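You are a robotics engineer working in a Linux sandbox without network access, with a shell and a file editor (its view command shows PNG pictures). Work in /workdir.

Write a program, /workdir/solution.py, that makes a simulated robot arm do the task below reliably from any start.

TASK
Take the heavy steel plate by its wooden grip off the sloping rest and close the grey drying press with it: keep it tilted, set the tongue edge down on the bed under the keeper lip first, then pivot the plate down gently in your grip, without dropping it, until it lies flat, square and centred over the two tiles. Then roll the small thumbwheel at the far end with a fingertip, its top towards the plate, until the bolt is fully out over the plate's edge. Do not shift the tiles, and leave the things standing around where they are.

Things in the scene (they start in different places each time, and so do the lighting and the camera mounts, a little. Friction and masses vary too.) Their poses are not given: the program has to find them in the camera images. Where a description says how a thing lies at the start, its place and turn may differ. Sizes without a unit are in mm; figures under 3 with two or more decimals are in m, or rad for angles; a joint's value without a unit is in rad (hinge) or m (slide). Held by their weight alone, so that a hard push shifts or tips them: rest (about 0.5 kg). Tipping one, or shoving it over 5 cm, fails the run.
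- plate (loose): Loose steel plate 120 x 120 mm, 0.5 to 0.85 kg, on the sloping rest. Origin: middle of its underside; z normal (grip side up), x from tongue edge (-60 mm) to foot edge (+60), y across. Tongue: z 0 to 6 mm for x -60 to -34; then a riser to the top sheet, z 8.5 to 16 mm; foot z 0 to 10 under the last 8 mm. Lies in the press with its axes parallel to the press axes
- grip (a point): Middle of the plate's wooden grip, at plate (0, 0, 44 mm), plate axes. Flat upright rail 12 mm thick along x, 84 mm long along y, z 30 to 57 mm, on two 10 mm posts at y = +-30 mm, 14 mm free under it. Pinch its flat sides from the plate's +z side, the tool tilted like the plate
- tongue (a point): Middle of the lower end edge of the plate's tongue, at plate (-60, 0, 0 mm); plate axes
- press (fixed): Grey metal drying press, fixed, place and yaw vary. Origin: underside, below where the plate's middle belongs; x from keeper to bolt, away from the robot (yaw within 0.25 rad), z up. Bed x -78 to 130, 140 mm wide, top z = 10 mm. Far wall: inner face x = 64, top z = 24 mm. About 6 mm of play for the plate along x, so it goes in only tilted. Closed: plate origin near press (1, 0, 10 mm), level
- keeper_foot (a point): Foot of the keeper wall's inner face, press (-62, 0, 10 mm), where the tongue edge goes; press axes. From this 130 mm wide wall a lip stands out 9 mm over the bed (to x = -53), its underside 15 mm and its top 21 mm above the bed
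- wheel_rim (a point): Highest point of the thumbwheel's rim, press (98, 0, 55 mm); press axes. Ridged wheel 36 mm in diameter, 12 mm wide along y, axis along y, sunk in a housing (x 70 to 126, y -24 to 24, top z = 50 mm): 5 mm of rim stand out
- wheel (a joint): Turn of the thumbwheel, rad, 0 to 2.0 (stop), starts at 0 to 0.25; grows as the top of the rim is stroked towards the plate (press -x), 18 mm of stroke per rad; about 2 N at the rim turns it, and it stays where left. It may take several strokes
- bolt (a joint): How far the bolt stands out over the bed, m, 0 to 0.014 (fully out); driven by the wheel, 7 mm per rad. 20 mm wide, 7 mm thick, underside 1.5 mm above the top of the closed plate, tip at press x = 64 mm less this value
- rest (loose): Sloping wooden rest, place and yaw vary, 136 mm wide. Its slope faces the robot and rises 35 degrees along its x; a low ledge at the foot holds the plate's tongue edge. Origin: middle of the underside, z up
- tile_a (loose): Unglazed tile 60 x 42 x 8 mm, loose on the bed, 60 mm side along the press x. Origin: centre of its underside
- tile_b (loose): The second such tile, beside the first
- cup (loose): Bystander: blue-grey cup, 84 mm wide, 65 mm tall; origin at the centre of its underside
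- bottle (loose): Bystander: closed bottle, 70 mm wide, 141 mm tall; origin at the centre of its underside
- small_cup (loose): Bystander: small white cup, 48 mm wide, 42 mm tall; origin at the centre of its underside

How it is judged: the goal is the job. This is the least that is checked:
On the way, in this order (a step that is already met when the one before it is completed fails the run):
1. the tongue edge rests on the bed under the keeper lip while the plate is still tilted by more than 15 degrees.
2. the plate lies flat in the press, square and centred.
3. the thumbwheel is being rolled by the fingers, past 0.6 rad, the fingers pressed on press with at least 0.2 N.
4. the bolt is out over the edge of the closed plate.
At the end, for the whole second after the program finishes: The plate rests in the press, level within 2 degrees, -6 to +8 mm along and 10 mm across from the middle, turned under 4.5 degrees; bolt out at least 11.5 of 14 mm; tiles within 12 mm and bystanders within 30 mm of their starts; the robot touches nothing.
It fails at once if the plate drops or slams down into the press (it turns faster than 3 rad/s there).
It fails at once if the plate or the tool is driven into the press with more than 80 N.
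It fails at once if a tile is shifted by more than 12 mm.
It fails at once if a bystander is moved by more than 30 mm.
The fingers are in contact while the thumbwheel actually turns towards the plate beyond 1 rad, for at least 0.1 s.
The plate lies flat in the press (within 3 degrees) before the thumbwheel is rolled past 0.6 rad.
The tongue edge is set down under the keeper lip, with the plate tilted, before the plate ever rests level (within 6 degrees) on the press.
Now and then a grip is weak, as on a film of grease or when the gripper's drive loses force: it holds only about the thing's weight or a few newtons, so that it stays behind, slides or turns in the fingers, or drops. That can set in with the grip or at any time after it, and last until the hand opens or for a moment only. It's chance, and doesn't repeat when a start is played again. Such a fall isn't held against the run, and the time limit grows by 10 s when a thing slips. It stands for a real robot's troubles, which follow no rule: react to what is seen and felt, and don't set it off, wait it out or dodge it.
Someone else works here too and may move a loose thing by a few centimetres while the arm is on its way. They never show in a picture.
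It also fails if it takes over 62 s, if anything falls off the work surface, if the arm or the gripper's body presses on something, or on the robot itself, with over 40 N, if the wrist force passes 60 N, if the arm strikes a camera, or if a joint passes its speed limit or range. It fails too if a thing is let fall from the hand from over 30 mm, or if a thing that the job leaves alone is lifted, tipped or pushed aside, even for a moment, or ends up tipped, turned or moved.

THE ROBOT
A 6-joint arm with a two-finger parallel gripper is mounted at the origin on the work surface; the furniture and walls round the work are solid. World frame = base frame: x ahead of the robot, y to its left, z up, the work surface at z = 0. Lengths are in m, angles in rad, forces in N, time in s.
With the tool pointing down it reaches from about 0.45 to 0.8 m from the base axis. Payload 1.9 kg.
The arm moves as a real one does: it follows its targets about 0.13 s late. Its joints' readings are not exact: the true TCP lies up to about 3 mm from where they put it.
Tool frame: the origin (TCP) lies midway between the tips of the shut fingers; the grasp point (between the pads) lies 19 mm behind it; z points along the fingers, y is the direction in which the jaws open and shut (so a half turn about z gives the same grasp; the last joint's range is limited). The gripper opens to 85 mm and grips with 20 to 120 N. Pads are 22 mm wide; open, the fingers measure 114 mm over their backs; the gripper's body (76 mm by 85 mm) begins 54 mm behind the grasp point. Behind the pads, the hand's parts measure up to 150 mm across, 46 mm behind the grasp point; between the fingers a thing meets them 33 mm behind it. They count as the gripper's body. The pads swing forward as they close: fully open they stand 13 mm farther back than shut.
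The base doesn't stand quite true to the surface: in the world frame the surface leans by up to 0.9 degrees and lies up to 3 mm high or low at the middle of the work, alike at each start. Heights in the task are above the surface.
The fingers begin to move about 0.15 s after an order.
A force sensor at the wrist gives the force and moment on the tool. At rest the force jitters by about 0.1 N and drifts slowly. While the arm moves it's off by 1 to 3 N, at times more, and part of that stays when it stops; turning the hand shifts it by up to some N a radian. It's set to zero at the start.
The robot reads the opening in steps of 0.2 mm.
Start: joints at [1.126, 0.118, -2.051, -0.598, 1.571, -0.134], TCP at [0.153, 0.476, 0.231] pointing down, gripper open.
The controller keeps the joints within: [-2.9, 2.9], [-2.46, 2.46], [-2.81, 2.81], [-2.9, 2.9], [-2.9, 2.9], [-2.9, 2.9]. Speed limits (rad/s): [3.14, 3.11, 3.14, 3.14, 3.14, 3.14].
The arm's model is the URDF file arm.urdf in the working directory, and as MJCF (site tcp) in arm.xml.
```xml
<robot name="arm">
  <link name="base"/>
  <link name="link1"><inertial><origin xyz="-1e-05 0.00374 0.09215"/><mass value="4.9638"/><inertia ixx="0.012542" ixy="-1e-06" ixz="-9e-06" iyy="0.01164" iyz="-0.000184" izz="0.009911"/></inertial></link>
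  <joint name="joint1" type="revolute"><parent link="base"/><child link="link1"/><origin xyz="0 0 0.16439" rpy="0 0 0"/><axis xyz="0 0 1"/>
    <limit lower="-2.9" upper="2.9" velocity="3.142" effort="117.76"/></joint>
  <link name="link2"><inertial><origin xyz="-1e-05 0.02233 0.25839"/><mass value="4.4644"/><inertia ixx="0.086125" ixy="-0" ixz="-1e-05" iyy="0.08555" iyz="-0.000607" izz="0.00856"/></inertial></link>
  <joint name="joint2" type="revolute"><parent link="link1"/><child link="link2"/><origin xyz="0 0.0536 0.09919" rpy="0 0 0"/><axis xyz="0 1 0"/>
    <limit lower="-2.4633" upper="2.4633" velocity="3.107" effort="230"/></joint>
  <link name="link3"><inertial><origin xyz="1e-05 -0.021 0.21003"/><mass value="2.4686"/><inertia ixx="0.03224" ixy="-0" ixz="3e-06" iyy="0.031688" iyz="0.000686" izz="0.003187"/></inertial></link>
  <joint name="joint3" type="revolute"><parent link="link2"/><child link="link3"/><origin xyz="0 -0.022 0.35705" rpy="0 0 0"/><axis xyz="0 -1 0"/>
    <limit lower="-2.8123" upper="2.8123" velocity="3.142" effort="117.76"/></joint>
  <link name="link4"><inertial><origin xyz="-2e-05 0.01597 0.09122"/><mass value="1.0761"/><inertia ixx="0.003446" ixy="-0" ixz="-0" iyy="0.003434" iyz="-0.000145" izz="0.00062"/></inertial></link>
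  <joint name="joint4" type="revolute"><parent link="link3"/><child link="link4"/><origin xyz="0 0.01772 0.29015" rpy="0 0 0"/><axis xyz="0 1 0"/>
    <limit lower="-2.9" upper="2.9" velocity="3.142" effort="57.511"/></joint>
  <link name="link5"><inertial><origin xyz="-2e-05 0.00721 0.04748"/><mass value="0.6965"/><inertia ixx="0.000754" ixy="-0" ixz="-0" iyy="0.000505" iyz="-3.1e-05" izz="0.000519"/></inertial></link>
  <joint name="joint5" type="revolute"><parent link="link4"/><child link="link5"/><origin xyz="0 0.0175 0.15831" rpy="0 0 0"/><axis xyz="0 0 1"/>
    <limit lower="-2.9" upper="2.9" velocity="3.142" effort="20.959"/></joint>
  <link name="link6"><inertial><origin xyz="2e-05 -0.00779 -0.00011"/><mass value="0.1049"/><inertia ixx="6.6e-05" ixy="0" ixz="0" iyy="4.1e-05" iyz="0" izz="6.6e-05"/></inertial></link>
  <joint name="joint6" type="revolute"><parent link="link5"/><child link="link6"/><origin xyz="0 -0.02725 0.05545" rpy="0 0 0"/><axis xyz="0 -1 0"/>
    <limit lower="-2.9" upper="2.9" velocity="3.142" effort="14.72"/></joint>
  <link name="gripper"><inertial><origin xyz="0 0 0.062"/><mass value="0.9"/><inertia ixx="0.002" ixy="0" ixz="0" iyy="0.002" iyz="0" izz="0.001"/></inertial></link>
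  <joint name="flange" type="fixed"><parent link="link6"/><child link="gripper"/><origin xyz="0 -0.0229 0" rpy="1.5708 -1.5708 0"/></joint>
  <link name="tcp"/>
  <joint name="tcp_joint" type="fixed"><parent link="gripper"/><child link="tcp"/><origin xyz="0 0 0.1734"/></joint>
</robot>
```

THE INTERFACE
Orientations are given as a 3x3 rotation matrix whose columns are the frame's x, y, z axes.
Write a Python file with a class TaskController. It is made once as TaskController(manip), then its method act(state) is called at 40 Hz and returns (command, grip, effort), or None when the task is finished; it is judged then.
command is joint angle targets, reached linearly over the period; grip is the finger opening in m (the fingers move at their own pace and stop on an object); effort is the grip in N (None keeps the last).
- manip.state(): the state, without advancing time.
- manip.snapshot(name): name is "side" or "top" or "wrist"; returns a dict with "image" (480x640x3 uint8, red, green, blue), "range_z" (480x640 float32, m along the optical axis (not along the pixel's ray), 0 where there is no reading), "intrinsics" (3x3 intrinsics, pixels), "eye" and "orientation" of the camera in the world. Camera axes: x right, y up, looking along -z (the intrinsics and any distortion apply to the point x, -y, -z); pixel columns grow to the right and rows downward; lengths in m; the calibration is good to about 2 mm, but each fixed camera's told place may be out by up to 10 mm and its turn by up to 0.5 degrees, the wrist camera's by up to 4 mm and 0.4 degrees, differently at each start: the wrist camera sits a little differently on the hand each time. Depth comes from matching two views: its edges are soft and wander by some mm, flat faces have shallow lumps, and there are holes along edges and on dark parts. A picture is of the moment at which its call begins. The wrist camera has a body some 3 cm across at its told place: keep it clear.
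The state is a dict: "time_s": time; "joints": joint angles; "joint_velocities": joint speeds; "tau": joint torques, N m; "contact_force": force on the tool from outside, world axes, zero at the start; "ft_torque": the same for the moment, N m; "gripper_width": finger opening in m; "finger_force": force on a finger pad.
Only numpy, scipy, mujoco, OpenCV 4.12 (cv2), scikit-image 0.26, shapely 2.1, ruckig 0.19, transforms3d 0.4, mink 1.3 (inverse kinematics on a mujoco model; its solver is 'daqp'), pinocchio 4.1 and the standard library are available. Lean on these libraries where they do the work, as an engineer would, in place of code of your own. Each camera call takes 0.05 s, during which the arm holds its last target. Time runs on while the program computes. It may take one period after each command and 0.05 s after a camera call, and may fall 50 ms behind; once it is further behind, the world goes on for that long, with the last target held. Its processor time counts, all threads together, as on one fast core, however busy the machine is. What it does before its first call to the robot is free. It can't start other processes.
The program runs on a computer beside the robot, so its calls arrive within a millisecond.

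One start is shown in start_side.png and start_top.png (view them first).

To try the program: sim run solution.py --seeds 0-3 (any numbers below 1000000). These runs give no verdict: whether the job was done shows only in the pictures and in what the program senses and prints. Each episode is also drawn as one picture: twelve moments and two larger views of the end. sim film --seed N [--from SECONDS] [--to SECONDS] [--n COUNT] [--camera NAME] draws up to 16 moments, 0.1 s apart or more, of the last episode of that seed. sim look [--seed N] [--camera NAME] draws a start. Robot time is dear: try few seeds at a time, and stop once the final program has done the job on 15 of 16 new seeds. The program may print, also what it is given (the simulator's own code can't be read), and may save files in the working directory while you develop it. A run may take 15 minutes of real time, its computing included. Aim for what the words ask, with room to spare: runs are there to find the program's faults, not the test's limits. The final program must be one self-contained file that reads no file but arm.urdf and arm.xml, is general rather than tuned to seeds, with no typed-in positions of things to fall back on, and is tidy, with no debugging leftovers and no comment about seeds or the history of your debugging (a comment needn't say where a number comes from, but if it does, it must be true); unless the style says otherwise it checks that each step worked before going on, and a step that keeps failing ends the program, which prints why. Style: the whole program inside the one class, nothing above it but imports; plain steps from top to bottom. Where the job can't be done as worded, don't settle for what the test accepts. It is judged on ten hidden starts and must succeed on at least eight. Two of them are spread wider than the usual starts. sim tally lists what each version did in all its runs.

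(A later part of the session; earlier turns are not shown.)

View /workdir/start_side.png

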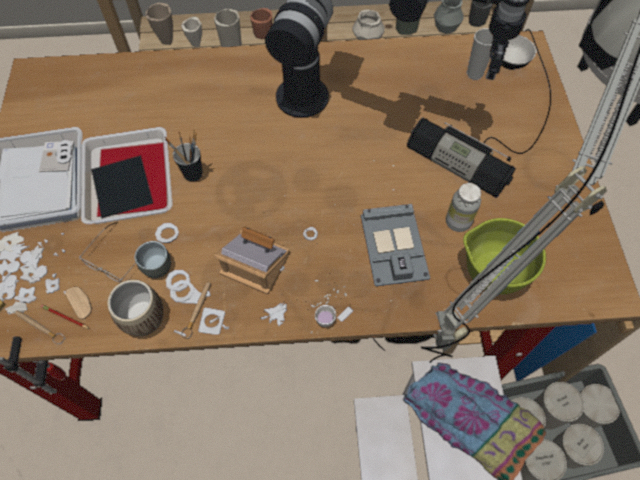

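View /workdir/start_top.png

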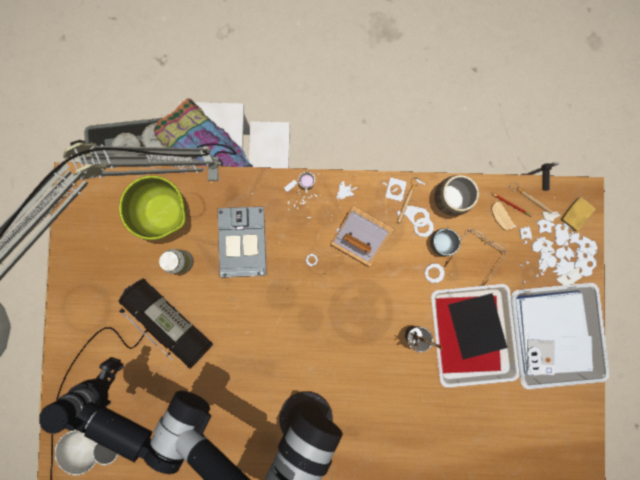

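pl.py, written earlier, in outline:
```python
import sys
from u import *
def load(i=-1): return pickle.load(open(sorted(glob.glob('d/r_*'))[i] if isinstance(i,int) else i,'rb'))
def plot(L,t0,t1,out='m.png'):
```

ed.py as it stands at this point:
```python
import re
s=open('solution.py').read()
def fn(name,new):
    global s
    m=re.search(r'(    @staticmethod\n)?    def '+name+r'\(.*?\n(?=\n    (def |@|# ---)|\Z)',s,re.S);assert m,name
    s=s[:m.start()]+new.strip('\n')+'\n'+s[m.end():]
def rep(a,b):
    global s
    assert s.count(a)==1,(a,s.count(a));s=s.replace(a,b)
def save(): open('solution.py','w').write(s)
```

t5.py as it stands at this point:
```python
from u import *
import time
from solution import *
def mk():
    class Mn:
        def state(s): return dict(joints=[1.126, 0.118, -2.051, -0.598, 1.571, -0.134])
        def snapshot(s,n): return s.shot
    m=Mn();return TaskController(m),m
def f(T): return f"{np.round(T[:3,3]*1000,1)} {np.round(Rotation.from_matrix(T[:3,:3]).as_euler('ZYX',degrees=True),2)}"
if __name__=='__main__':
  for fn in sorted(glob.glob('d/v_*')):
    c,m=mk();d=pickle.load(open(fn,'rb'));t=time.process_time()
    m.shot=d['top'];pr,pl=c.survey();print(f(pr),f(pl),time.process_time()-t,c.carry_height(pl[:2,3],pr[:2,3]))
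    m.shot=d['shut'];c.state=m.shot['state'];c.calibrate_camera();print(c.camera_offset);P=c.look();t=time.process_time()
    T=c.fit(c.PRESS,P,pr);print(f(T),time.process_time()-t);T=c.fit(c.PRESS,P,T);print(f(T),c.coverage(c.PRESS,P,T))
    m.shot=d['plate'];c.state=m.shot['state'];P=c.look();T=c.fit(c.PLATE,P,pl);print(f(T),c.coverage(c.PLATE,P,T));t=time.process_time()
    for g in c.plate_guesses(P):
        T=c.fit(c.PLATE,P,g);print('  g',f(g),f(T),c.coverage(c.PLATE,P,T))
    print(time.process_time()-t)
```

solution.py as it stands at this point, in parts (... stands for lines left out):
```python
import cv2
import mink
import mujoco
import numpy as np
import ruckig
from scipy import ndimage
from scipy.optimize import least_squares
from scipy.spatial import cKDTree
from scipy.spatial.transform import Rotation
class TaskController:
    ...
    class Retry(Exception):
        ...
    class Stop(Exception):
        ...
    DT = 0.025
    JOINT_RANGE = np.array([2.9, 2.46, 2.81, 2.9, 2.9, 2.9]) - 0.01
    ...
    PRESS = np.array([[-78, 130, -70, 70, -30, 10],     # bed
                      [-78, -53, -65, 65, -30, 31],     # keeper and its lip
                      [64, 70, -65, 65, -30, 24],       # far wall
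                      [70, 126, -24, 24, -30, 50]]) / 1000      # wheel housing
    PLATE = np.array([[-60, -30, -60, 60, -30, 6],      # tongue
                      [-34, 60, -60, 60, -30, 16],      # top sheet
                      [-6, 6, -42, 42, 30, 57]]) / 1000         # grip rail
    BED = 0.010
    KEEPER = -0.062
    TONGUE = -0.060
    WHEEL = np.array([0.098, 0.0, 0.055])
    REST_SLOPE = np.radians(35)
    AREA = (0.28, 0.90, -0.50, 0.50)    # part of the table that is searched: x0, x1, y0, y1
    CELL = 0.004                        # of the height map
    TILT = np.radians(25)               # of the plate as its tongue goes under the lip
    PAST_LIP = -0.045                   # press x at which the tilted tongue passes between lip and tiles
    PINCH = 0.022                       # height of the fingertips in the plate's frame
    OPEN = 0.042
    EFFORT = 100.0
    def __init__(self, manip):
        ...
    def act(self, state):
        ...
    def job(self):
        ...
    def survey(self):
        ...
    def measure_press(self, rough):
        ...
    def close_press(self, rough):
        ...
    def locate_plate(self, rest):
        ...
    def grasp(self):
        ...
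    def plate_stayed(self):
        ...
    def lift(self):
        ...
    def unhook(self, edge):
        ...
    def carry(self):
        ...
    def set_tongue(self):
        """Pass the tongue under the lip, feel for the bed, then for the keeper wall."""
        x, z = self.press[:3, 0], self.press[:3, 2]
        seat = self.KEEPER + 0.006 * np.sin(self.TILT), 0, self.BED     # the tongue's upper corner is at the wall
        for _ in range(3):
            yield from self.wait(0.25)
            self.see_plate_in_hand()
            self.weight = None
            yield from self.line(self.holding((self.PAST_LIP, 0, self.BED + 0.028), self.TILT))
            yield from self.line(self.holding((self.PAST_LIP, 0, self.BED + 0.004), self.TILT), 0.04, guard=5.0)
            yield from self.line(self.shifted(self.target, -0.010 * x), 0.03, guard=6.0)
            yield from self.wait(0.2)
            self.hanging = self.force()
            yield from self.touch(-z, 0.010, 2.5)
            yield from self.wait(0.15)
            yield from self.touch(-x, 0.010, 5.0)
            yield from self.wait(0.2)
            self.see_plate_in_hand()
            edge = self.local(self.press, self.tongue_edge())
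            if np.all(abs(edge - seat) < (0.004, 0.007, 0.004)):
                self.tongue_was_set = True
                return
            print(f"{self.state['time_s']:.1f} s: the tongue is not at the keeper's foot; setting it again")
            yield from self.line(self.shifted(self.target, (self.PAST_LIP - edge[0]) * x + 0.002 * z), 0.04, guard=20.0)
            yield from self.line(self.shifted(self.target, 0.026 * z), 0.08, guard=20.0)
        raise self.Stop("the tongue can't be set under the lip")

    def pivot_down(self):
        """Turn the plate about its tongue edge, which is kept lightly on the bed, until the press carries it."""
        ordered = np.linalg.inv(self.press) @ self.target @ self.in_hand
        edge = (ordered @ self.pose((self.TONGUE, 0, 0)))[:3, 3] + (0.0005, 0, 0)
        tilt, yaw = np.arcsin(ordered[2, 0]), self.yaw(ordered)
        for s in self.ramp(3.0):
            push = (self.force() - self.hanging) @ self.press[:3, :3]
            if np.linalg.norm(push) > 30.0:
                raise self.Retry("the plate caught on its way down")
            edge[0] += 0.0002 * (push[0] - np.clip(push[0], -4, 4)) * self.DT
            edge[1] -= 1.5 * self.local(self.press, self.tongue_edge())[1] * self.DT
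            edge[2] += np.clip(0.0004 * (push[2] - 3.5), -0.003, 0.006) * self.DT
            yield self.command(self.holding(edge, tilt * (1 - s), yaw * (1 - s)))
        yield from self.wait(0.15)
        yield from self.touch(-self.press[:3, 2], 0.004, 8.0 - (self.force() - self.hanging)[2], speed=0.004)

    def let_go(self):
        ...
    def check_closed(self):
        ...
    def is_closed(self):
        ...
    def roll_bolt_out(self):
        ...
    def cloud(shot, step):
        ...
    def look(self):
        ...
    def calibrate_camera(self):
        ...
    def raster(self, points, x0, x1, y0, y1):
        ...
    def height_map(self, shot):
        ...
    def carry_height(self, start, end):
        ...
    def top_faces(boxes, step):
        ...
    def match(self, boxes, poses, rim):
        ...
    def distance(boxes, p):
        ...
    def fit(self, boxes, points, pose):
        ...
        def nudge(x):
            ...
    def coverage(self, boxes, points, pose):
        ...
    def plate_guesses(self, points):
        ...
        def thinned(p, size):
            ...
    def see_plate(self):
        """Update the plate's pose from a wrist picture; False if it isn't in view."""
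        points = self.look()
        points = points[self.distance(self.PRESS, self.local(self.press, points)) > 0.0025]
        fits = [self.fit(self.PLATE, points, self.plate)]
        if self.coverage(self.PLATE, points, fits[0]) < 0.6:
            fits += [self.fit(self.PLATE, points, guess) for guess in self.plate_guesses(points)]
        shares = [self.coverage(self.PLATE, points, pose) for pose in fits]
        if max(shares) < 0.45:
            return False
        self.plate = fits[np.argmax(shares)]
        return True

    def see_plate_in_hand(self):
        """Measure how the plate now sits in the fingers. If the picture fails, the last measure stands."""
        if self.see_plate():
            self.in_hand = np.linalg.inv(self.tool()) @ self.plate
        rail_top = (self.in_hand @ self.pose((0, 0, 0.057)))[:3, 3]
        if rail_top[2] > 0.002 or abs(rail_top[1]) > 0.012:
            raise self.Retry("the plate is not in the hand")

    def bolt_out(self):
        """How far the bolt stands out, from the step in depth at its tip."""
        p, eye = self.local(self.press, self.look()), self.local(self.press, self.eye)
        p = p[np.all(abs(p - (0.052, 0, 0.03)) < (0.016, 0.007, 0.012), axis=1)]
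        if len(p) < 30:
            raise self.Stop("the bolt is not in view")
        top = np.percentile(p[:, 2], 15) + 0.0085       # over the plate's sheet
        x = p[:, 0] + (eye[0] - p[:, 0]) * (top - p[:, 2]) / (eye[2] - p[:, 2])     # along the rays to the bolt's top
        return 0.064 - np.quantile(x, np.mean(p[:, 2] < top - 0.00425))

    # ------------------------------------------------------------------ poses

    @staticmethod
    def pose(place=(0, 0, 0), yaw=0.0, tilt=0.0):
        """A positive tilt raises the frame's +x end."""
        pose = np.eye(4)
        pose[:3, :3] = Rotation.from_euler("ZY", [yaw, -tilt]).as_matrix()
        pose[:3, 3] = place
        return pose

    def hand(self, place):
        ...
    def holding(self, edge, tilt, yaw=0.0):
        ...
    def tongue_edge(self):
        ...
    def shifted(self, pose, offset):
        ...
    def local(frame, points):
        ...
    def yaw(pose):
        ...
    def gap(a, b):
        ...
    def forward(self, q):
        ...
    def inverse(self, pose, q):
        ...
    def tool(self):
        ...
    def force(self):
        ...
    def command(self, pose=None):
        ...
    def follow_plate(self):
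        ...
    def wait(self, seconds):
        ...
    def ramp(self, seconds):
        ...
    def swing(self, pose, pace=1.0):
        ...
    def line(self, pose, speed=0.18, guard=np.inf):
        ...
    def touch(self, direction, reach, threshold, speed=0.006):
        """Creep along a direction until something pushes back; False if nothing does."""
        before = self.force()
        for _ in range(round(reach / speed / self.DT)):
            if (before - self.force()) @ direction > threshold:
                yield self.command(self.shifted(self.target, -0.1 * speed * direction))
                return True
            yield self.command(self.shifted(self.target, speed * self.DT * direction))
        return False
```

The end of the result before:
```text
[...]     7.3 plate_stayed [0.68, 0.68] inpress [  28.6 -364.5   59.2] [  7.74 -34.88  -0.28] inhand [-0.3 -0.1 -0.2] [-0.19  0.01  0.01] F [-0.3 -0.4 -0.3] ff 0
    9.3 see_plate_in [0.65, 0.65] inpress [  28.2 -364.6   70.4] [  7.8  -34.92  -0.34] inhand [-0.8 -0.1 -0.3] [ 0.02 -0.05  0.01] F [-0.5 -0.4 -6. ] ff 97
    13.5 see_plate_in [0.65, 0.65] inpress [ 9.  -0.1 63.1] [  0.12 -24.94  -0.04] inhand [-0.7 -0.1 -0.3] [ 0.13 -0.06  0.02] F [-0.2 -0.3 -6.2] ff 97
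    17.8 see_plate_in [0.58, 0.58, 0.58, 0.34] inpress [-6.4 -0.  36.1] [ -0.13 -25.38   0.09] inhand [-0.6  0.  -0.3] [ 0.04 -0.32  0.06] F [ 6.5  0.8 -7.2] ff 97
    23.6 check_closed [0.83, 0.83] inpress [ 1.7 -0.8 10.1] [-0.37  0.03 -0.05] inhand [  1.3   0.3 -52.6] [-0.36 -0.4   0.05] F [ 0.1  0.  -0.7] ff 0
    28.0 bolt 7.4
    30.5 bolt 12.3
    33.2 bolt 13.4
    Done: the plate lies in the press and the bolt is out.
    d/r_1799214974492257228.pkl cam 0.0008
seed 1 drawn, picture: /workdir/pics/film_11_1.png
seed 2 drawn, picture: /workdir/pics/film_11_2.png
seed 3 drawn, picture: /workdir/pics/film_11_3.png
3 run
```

```bash
cd /workdir; python pl.py -2 13 33; cat > bo.py <<'E'
from pl import *
import sys
def bolts(fs):
  rows=[]
  for f in fs:
    L=load(f);r=[]
    for s in L['shots'][-2:]:
        T=L['press'];K=s['intrinsics'];_,R=fk(s['joints']);eye=s['eye']+R@s['off']
        x,y=np.meshgrid(np.arange(40,80,.125)/1000,np.arange(-15,15,.125)/1000);p=np.stack([x,y,x*0+.0345],-1)@T[:3,:3].T+T[:3,3]
        c=(p-eye)@s['orientation'];u=K[0,2]+K[0,0]*c[...,0]/-c[...,2];v=K[1,2]+K[1,1]*c[...,1]/c[...,2]
        I=cv2.remap(s['image'][...,::-1].copy(),u.astype('f4'),v.astype('f4'),cv2.INTER_CUBIC);I=cv2.normalize(I,None,0,255,cv2.NORM_MINMAX)
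        for xx in(50,52.5,64,70):cv2.line(I,(int((xx-40)*8),0),(int((xx-40)*8),60),(0,0,255))
        r.append(I)
    rows.append(np.vstack(r))
  return rows
if __name__=='__main__':
  n=int(sys.argv[1]);r=bolts(range(-n,0));r+=[r[0]*0]*(-len(r)%6)
  cv2.imwrite('m2.png',np.vstack([np.hstack(r[i:i+6]) for i in range(0,len(r),6)]))
E
python bo.py 4
```

View /workdir/m.png

View /workdir/m2.png

View /workdir/pics/film_11_1.png

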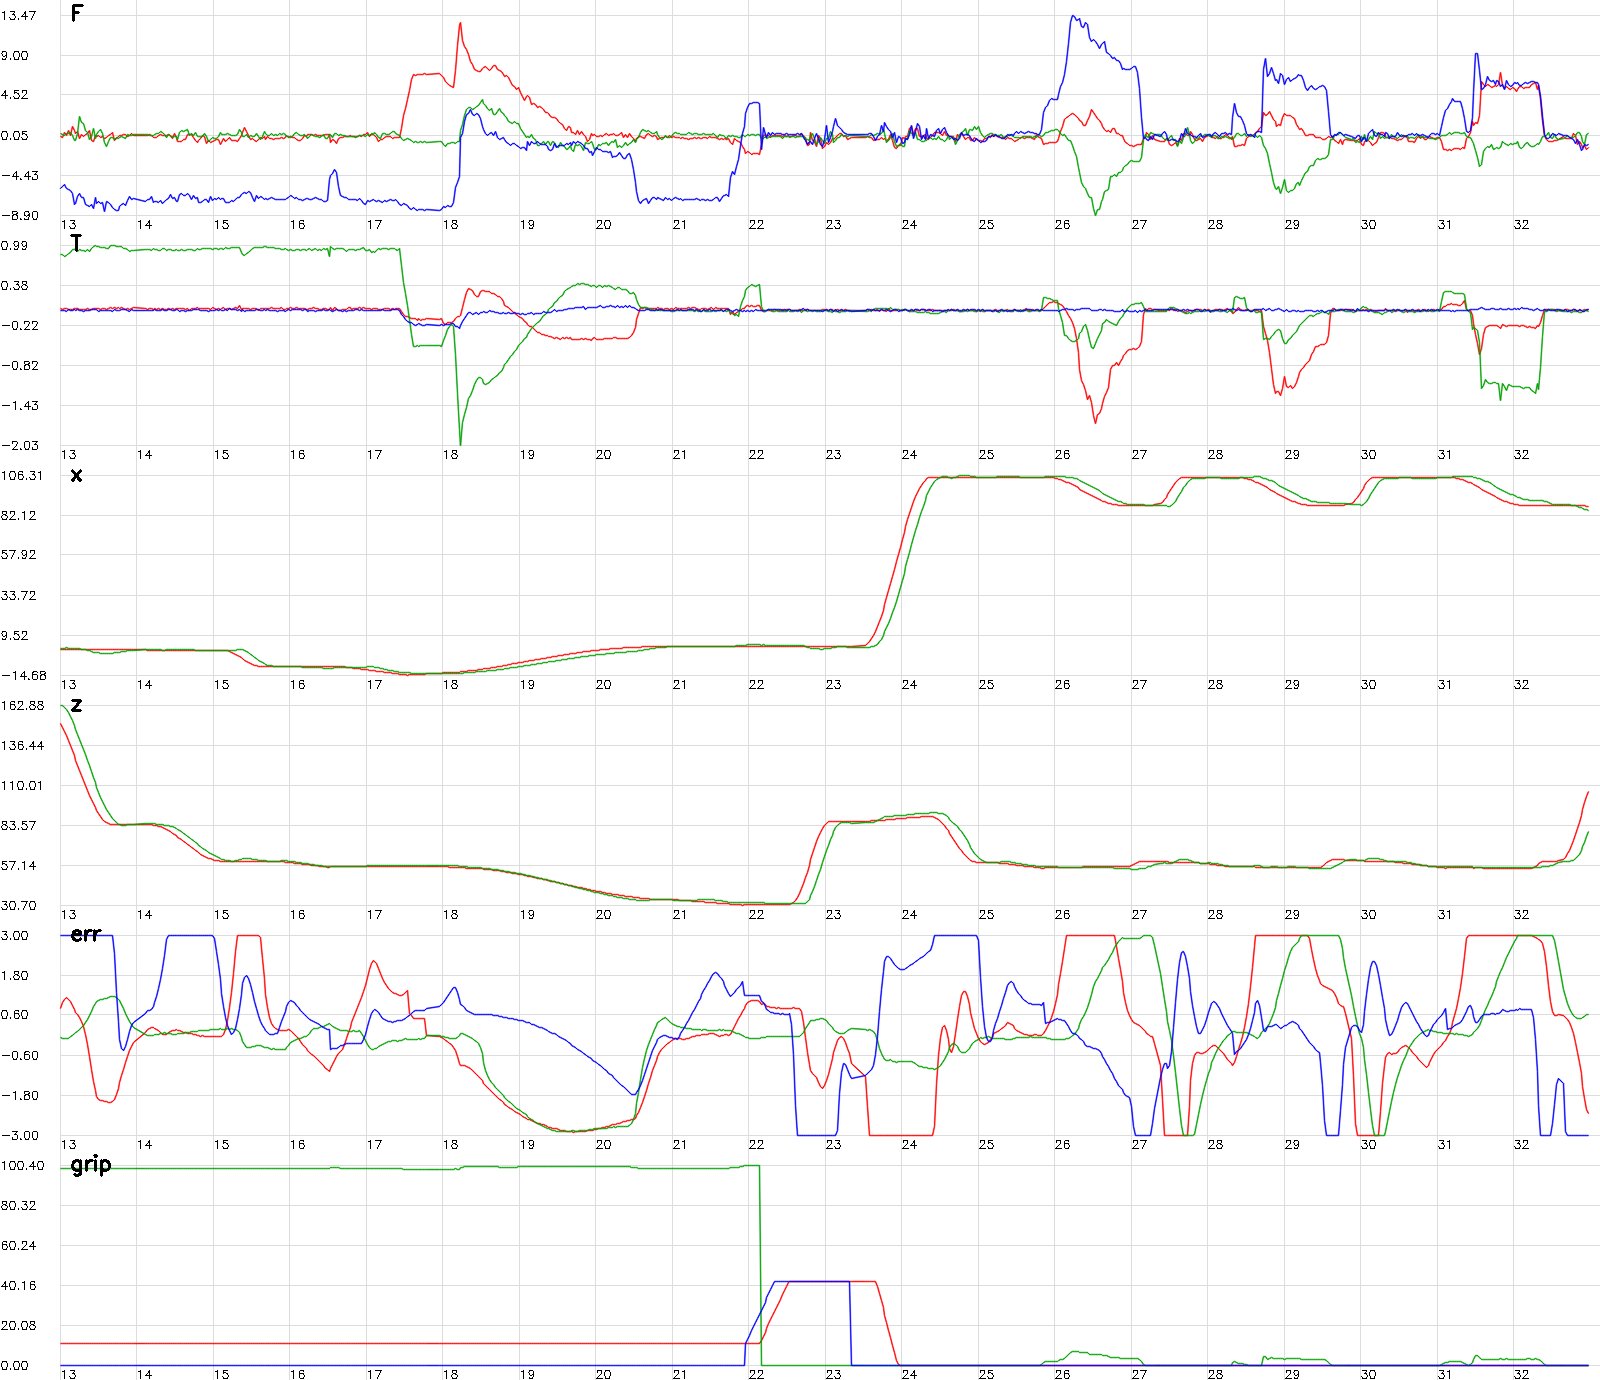

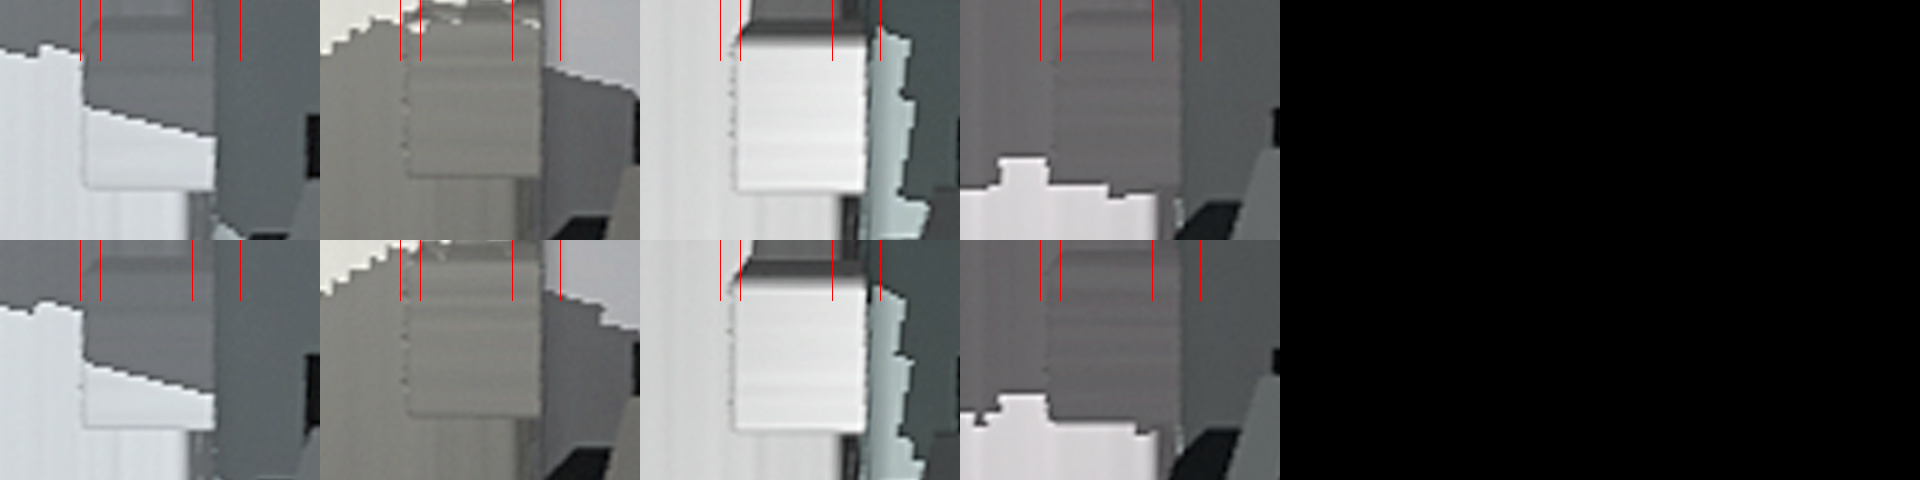

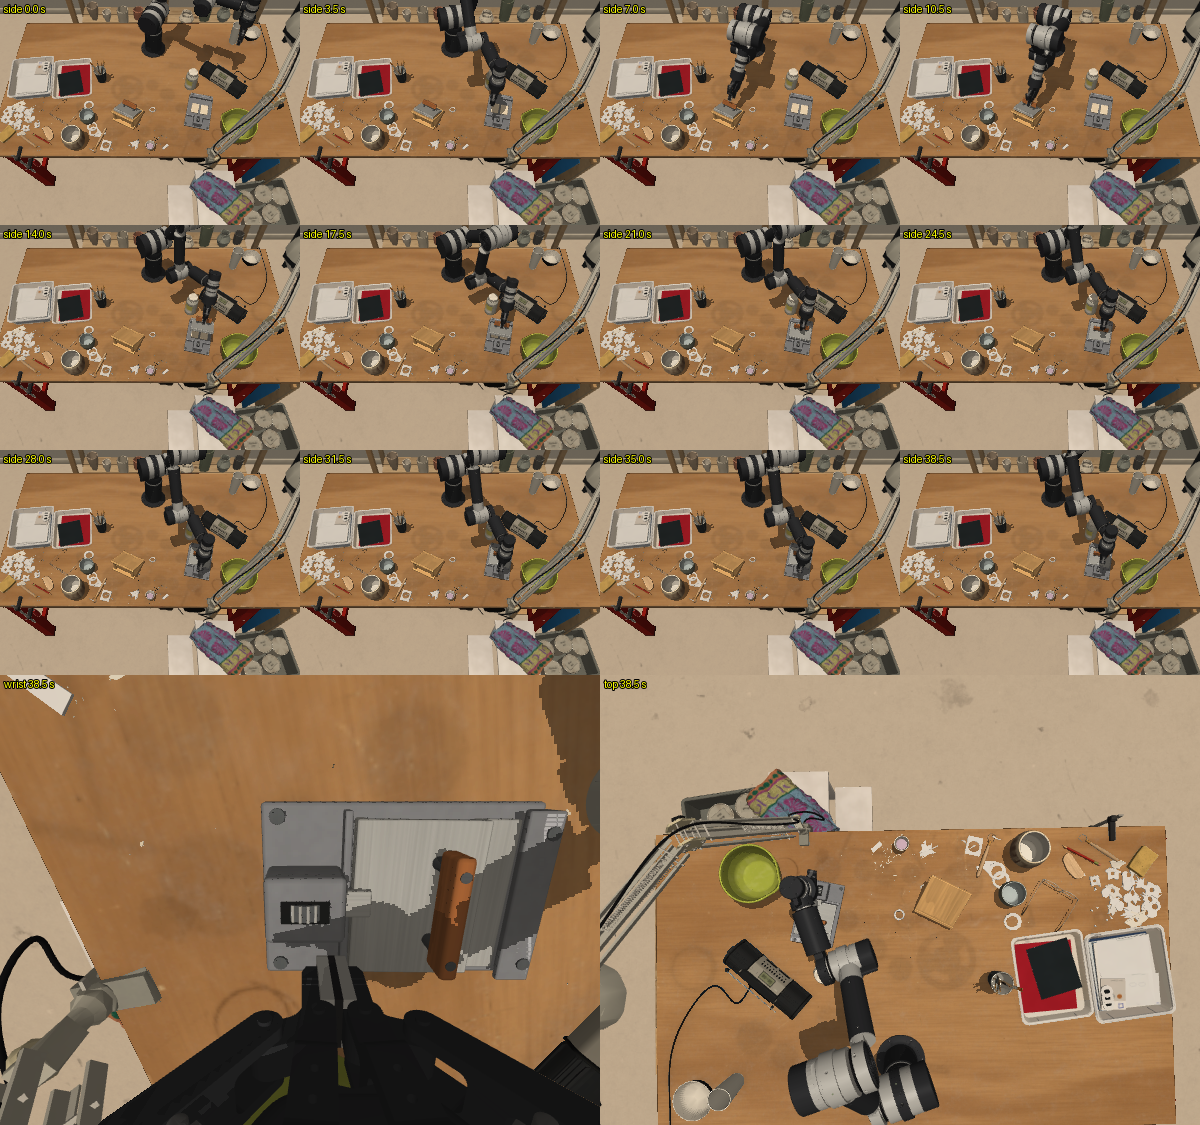

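```bash
cd /workdir; cat > e2.py <<'E'
from ed import *
rep('''            yield from self.touch(-x, 0.010, 5.0)
            yield from self.wait(0.2)
''','''            yield from self.touch(-x, 0.010, 5.0)
            yield from self.line(self.shifted(self.target, 0.0007 * x))
            yield from self.wait(0.2)
            yield from self.touch(-z, 0.003, 3.5 - (self.force() - self.hanging) @ z, speed=0.004)
            yield from self.wait(0.15)
''')
rep("[:3, 3] + (0.0005, 0, 0)","[:3, 3]")
rep("np.clip(0.0004 * (push[2] - 3.5), -0.003, 0.006) * self.DT","0.0005 * (push[2] - np.clip(push[2], 4, 9)) * self.DT")
rep("8.0 - (self.force() - self.hanging)[2], speed","9.0 - (self.force() - self.hanging)[2], speed")
rep('''        for _ in range(round(reach / speed / self.DT)):
            if (before - self.force()) @ direction > threshold:
                yield self.command(self.shifted(self.target, -0.1 * speed * direction))
''','''        for _ in range(round(reach / speed / self.DT)):
            if (before - self.force()) @ direction > threshold:
                yield self.command(self.shifted(self.target, -0.07 * speed * direction))    # the arm runs late
''')
fn('bolt_out','''
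    def bolt_out(self):
        """How far the bolt stands out, from the steps in depth at its tip and at the housing's edge."""
        p, eye = self.local(self.press, self.look()), self.local(self.press, self.eye)
        p = p[np.all(abs(p - (0.055, 0, 0.037)) < (0.020, 0.007, 0.018), axis=1)]
        if len(p) < 30:
            raise self.Stop("the bolt is not in view")

        def step(low, high):
            x = p[:, 0] + (eye[0] - p[:, 0]) * (high - p[:, 2]) / (eye[2] - p[:, 2])    # along the rays to the top
            return np.quantile(x, np.mean(p[:, 2] < (low + high) / 2))

        sheet = np.percentile(p[:, 2], 12)
        return step(sheet + 0.0085, sheet + 0.024) - step(sheet, sheet + 0.0085) - 0.006
''')
rep("if self.coverage(self.PLATE, points, fits[0]) < 0.6:","if self.coverage(self.PLATE, points, fits[0]) < 0.55:")
save()
E
python e2.py; cat > t7.py <<'E'
from t5 import *
from pl import load
for i in range(-4,0):
    L=load(i);c,m=mk();c.press=L['press'];r=[]
    for s in L['shots']:
        if s['t']>26.5 or 22<s['t']<26.5 and 0:
            m.shot=s;c.state=dict(joints=s['joints']);c.camera_offset=s['off'];r.append(round(c.bolt_out()*1000,1))
    print(r)
E
python t7.py
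cat > fault.py <<'E'

_Dbg=TaskController
class TaskController(_Dbg):
    t_in=None
    def act(s,st):
        r=super().act(st)
        if r is None: return r
        name,delay,dur,width=FAULT
        if s.t_in is None and any(x.startswith(name) for x in s.where()): s.t_in=st['time_s'];print('fault at',s.t_in+delay)
        if s.t_in is not None and delay<st['time_s']-s.t_in<delay+dur: return r[0],width,r[2]
        return r
E
cat > gof.sh <<'E'
(cat solution.py dbg_tail.py; echo "FAULT=$2"; cat fault.py) > devf.py; sim run devf.py --seeds $1
E
sh gof.sh 4 "('carry',1.6,.25,.02)"; sh gof.sh 5 "('lift',0,1.0,.016)"; sh gof.sh 6 "('pivot',2.0,.3,.025)"
```

```text
[np.float64(7.7), np.float64(12.6), np.float64(15.0), np.float64(14.6)]
[np.float64(7.9), np.float64(13.2), np.float64(14.8), np.float64(14.7)]
[np.float64(7.7), np.float64(13.9), np.float64(14.1)]
[np.float64(8.5), np.float64(13.8), np.float64(14.9)]
seed 4: ran (43.52 s, 1.72 s of it while the program computed)
  peaks (forces smoothed over 0.04 s; joint_speed as a share of its limit): {'wrist_N': 16.71, 'joint_speed': 0.39}
  printed:
    4.3 locate_plate [0.78, 0.78] inpress [ 34.9 234.6  58.1] [  5.24 -34.86  -0.22] inhand [  -7.1  -22.9 -103.8] [  1.95 -20.21   0.4 ] F [ 0.5  0.3 -0.1] ff 0
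    6.2 plate_stayed [0.85, 0.85] inpress [ 35.  234.9  58.7] [  5.56 -34.87  -0.53] inhand [  1.5  -1.  -53.1] [ 0.19 -0.11 -0.19] F [ 0.7  0.7 -0.1] ff 0
    7.7 plate_stayed [0.66, 0.66] inpress [ 34.6 234.7  58.2] [  5.45 -34.82  -0.51] inhand [-0.7 -0.1 -0.4] [-0.09  0.07 -0.04] F [ 0.3  0.5 -0.2] ff 0
    9.7 see_plate_in [0.61, 0.61] inpress [ 34.2 234.8  69.6] [  5.46 -34.76  -0.46] inhand [-0.3  0.  -0.1] [0.02 0.02 0.02] F [ 0.5  0.2 -5.8] ff 97
    fault at 11.25
    11.8 s: the plate fell out of the hand; trying again
    14.1 locate_plate [0.0, 0.0, 0.51, 0.83] inpress [ 48.4 122.6  47.1] [ -5.87 -31.37  19.45] inhand [  -5.1  -49.9 -115.4] [ -8.3  -16.92  16.99] F [0.8 0.5 0. ] ff 0
    16.2 plate_stayed [0.84, 0.84] inpress [ 48.1 125.   48.4] [ -5.84 -31.62  19.25] inhand [  0.    1.7 -52.8] [ 0.04 -0.23 -0.18] F [-0.2  0.3  0.2] ff 0
    17.7 plate_stayed [0.66, 0.66] inpress [ 48.4 124.7  48.2] [ -5.74 -31.63  19.2 ] inhand [ 0.1 -0.5 -0.4] [ 0.07  0.04 -0.  ] F [0.6 0.4 0.3] ff 0
    19.6 see_plate_in [0.62, 0.62] inpress [ 48.  124.6  59.4] [ -5.66 -31.61  18.91] inhand [-0.5 -0.4 -0.2] [ 0.01  0.   -0.24] F [ 0.3  0.6 -5.9] ff 97
    23.1 see_plate_in [0.62, 0.62] inpress [ 9.2  0.3 64.1] [ -0.03 -25.01   0.09] inhand [-0.4 -0.4 -0.1] [-0.03  0.01 -0.16] F [ 0.3  0.3 -5.6] ff 97
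    27.2 see_plate_in [0.55, 0.55] inpress [-4.8 -0.1 36.1] [  0.31 -25.29  -0.2 ] inhand [-0.5 -0.4 -0.1] [ 0.24 -0.14 -0.23] F [ 6.6 -1.3 -2. ] ff 98
    32.6 check_closed [0.81, 0.81] inpress [2.7 1.1 9.9] [ 0.11 -0.03  0.06] inhand [  1.2  -1.  -52.6] [ 0.33 -0.27 -0.2 ] F [ 0.2  0.2 -0.2] ff 0
    36.3 bolt 7.8
    38.7 bolt 13.4
    41.4 bolt 13.5
    Done: the plate lies in the press and the bolt is out.
    d/r_1799215066074788883.pkl cam 0.0006
seed 4 drawn, picture: /workdir/pics/film_12_4.png
1 run
seed 5: ran (5.8 s, 0.45 s of it while the program computed)
  peaks (forces smoothed over 0.04 s; joint_speed as a share of its limit): {'wrist_N': 1.19, 'joint_speed': 0.57}
  printed:
    4.3 locate_plate [0.77, 0.77] inpress [  75.1 -326.6   58.8] [ -5.88 -34.83  -0.18] inhand [  -9.   -25.5 -103.1] [  4.5  -20.01   1.03] F [ 0.2 -0.5  0. ] ff 0
    Stopped: the arm can't reach [ 0.431 -0.087  0.118]
    d/r_1799215115260989573.pkl cam -0.0004
seed 5 drawn, picture: /workdir/pics/film_13_5.png
1 run
seed 6: ran (38.02 s, 1.17 s of it while the program computed)
  peaks (forces smoothed over 0.04 s; joint_speed as a share of its limit): {'wrist_N': 17.23, 'joint_speed': 0.57}
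  printed:
    4.6 locate_plate [0.76, 0.76] inpress [ -12.5 -367.9   59.9] [ 18.66 -34.86  -0.09] inhand [ -6.1 -12.  -99.5] [ -1.03 -20.24  -0.09] F [-0.2 -0.7 -0.1] ff 0
    6.6 plate_stayed [0.87, 0.87] inpress [ -13.5 -368.2   60.4] [ 18.64 -34.91  -0.26] inhand [ -1.3   0.3 -52.6] [-0.08 -0.   -0.1 ] F [-0.2 -0.7 -0.2] ff 0
    8.1 plate_stayed [0.69, 0.69] inpress [ -13.9 -368.4   60.4] [ 18.89 -34.88  -0.38] inhand [-0.5 -0.1  0.1] [0.2  0.04 0.02] F [-0.2 -0.5  0.3] ff 0
    10.1 see_plate_in [0.67, 0.67] inpress [ -13.  -368.5   69.7] [ 18.92 -34.75  -0.64] inhand [-0.5 -0.6 -2.5] [-0.02  0.04 -0.22] F [-0.3 -0.1 -7.5] ff 98
    14.8 see_plate_in [0.67, 0.67] inpress [ 9.3  0.1 63.2] [-1.000e-02 -2.499e+01 -0.000e+00] inhand [-0.5 -0.4 -2.5] [-0.02  0.01 -0.21] F [-0.1 -0.5 -7.2] ff 98
    19.2 see_plate_in [0.59, 0.59] inpress [-6.7 -0.5 36.8] [  0.08 -25.3   -0.1 ] inhand [-0.6 -0.7 -2.5] [ 0.11 -0.18 -0.26] F [ 7.1  0.5 -2.8] ff 98
    fault at 21.25
    23.9 check_closed [0.81, 0.81] inpress [-1.3  0.1 10.9] [0.06 0.01 0.06] inhand [ -2.3   1.2 -62.9] [ 0.17 -0.12 -0.21] F [-0.2 -0.4 -0.3] ff 0
    28.3 bolt 7.0
    30.7 bolt 12.0
    33.4 bolt 14.5
    35.9 bolt 14.6
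    Done: the plate lies in the press and the bolt is out.
    d/r_1799215128738601123.pkl cam -0.0005
seed 6 drawn, picture: /workdir/pics/film_14_6.png
1 run
```

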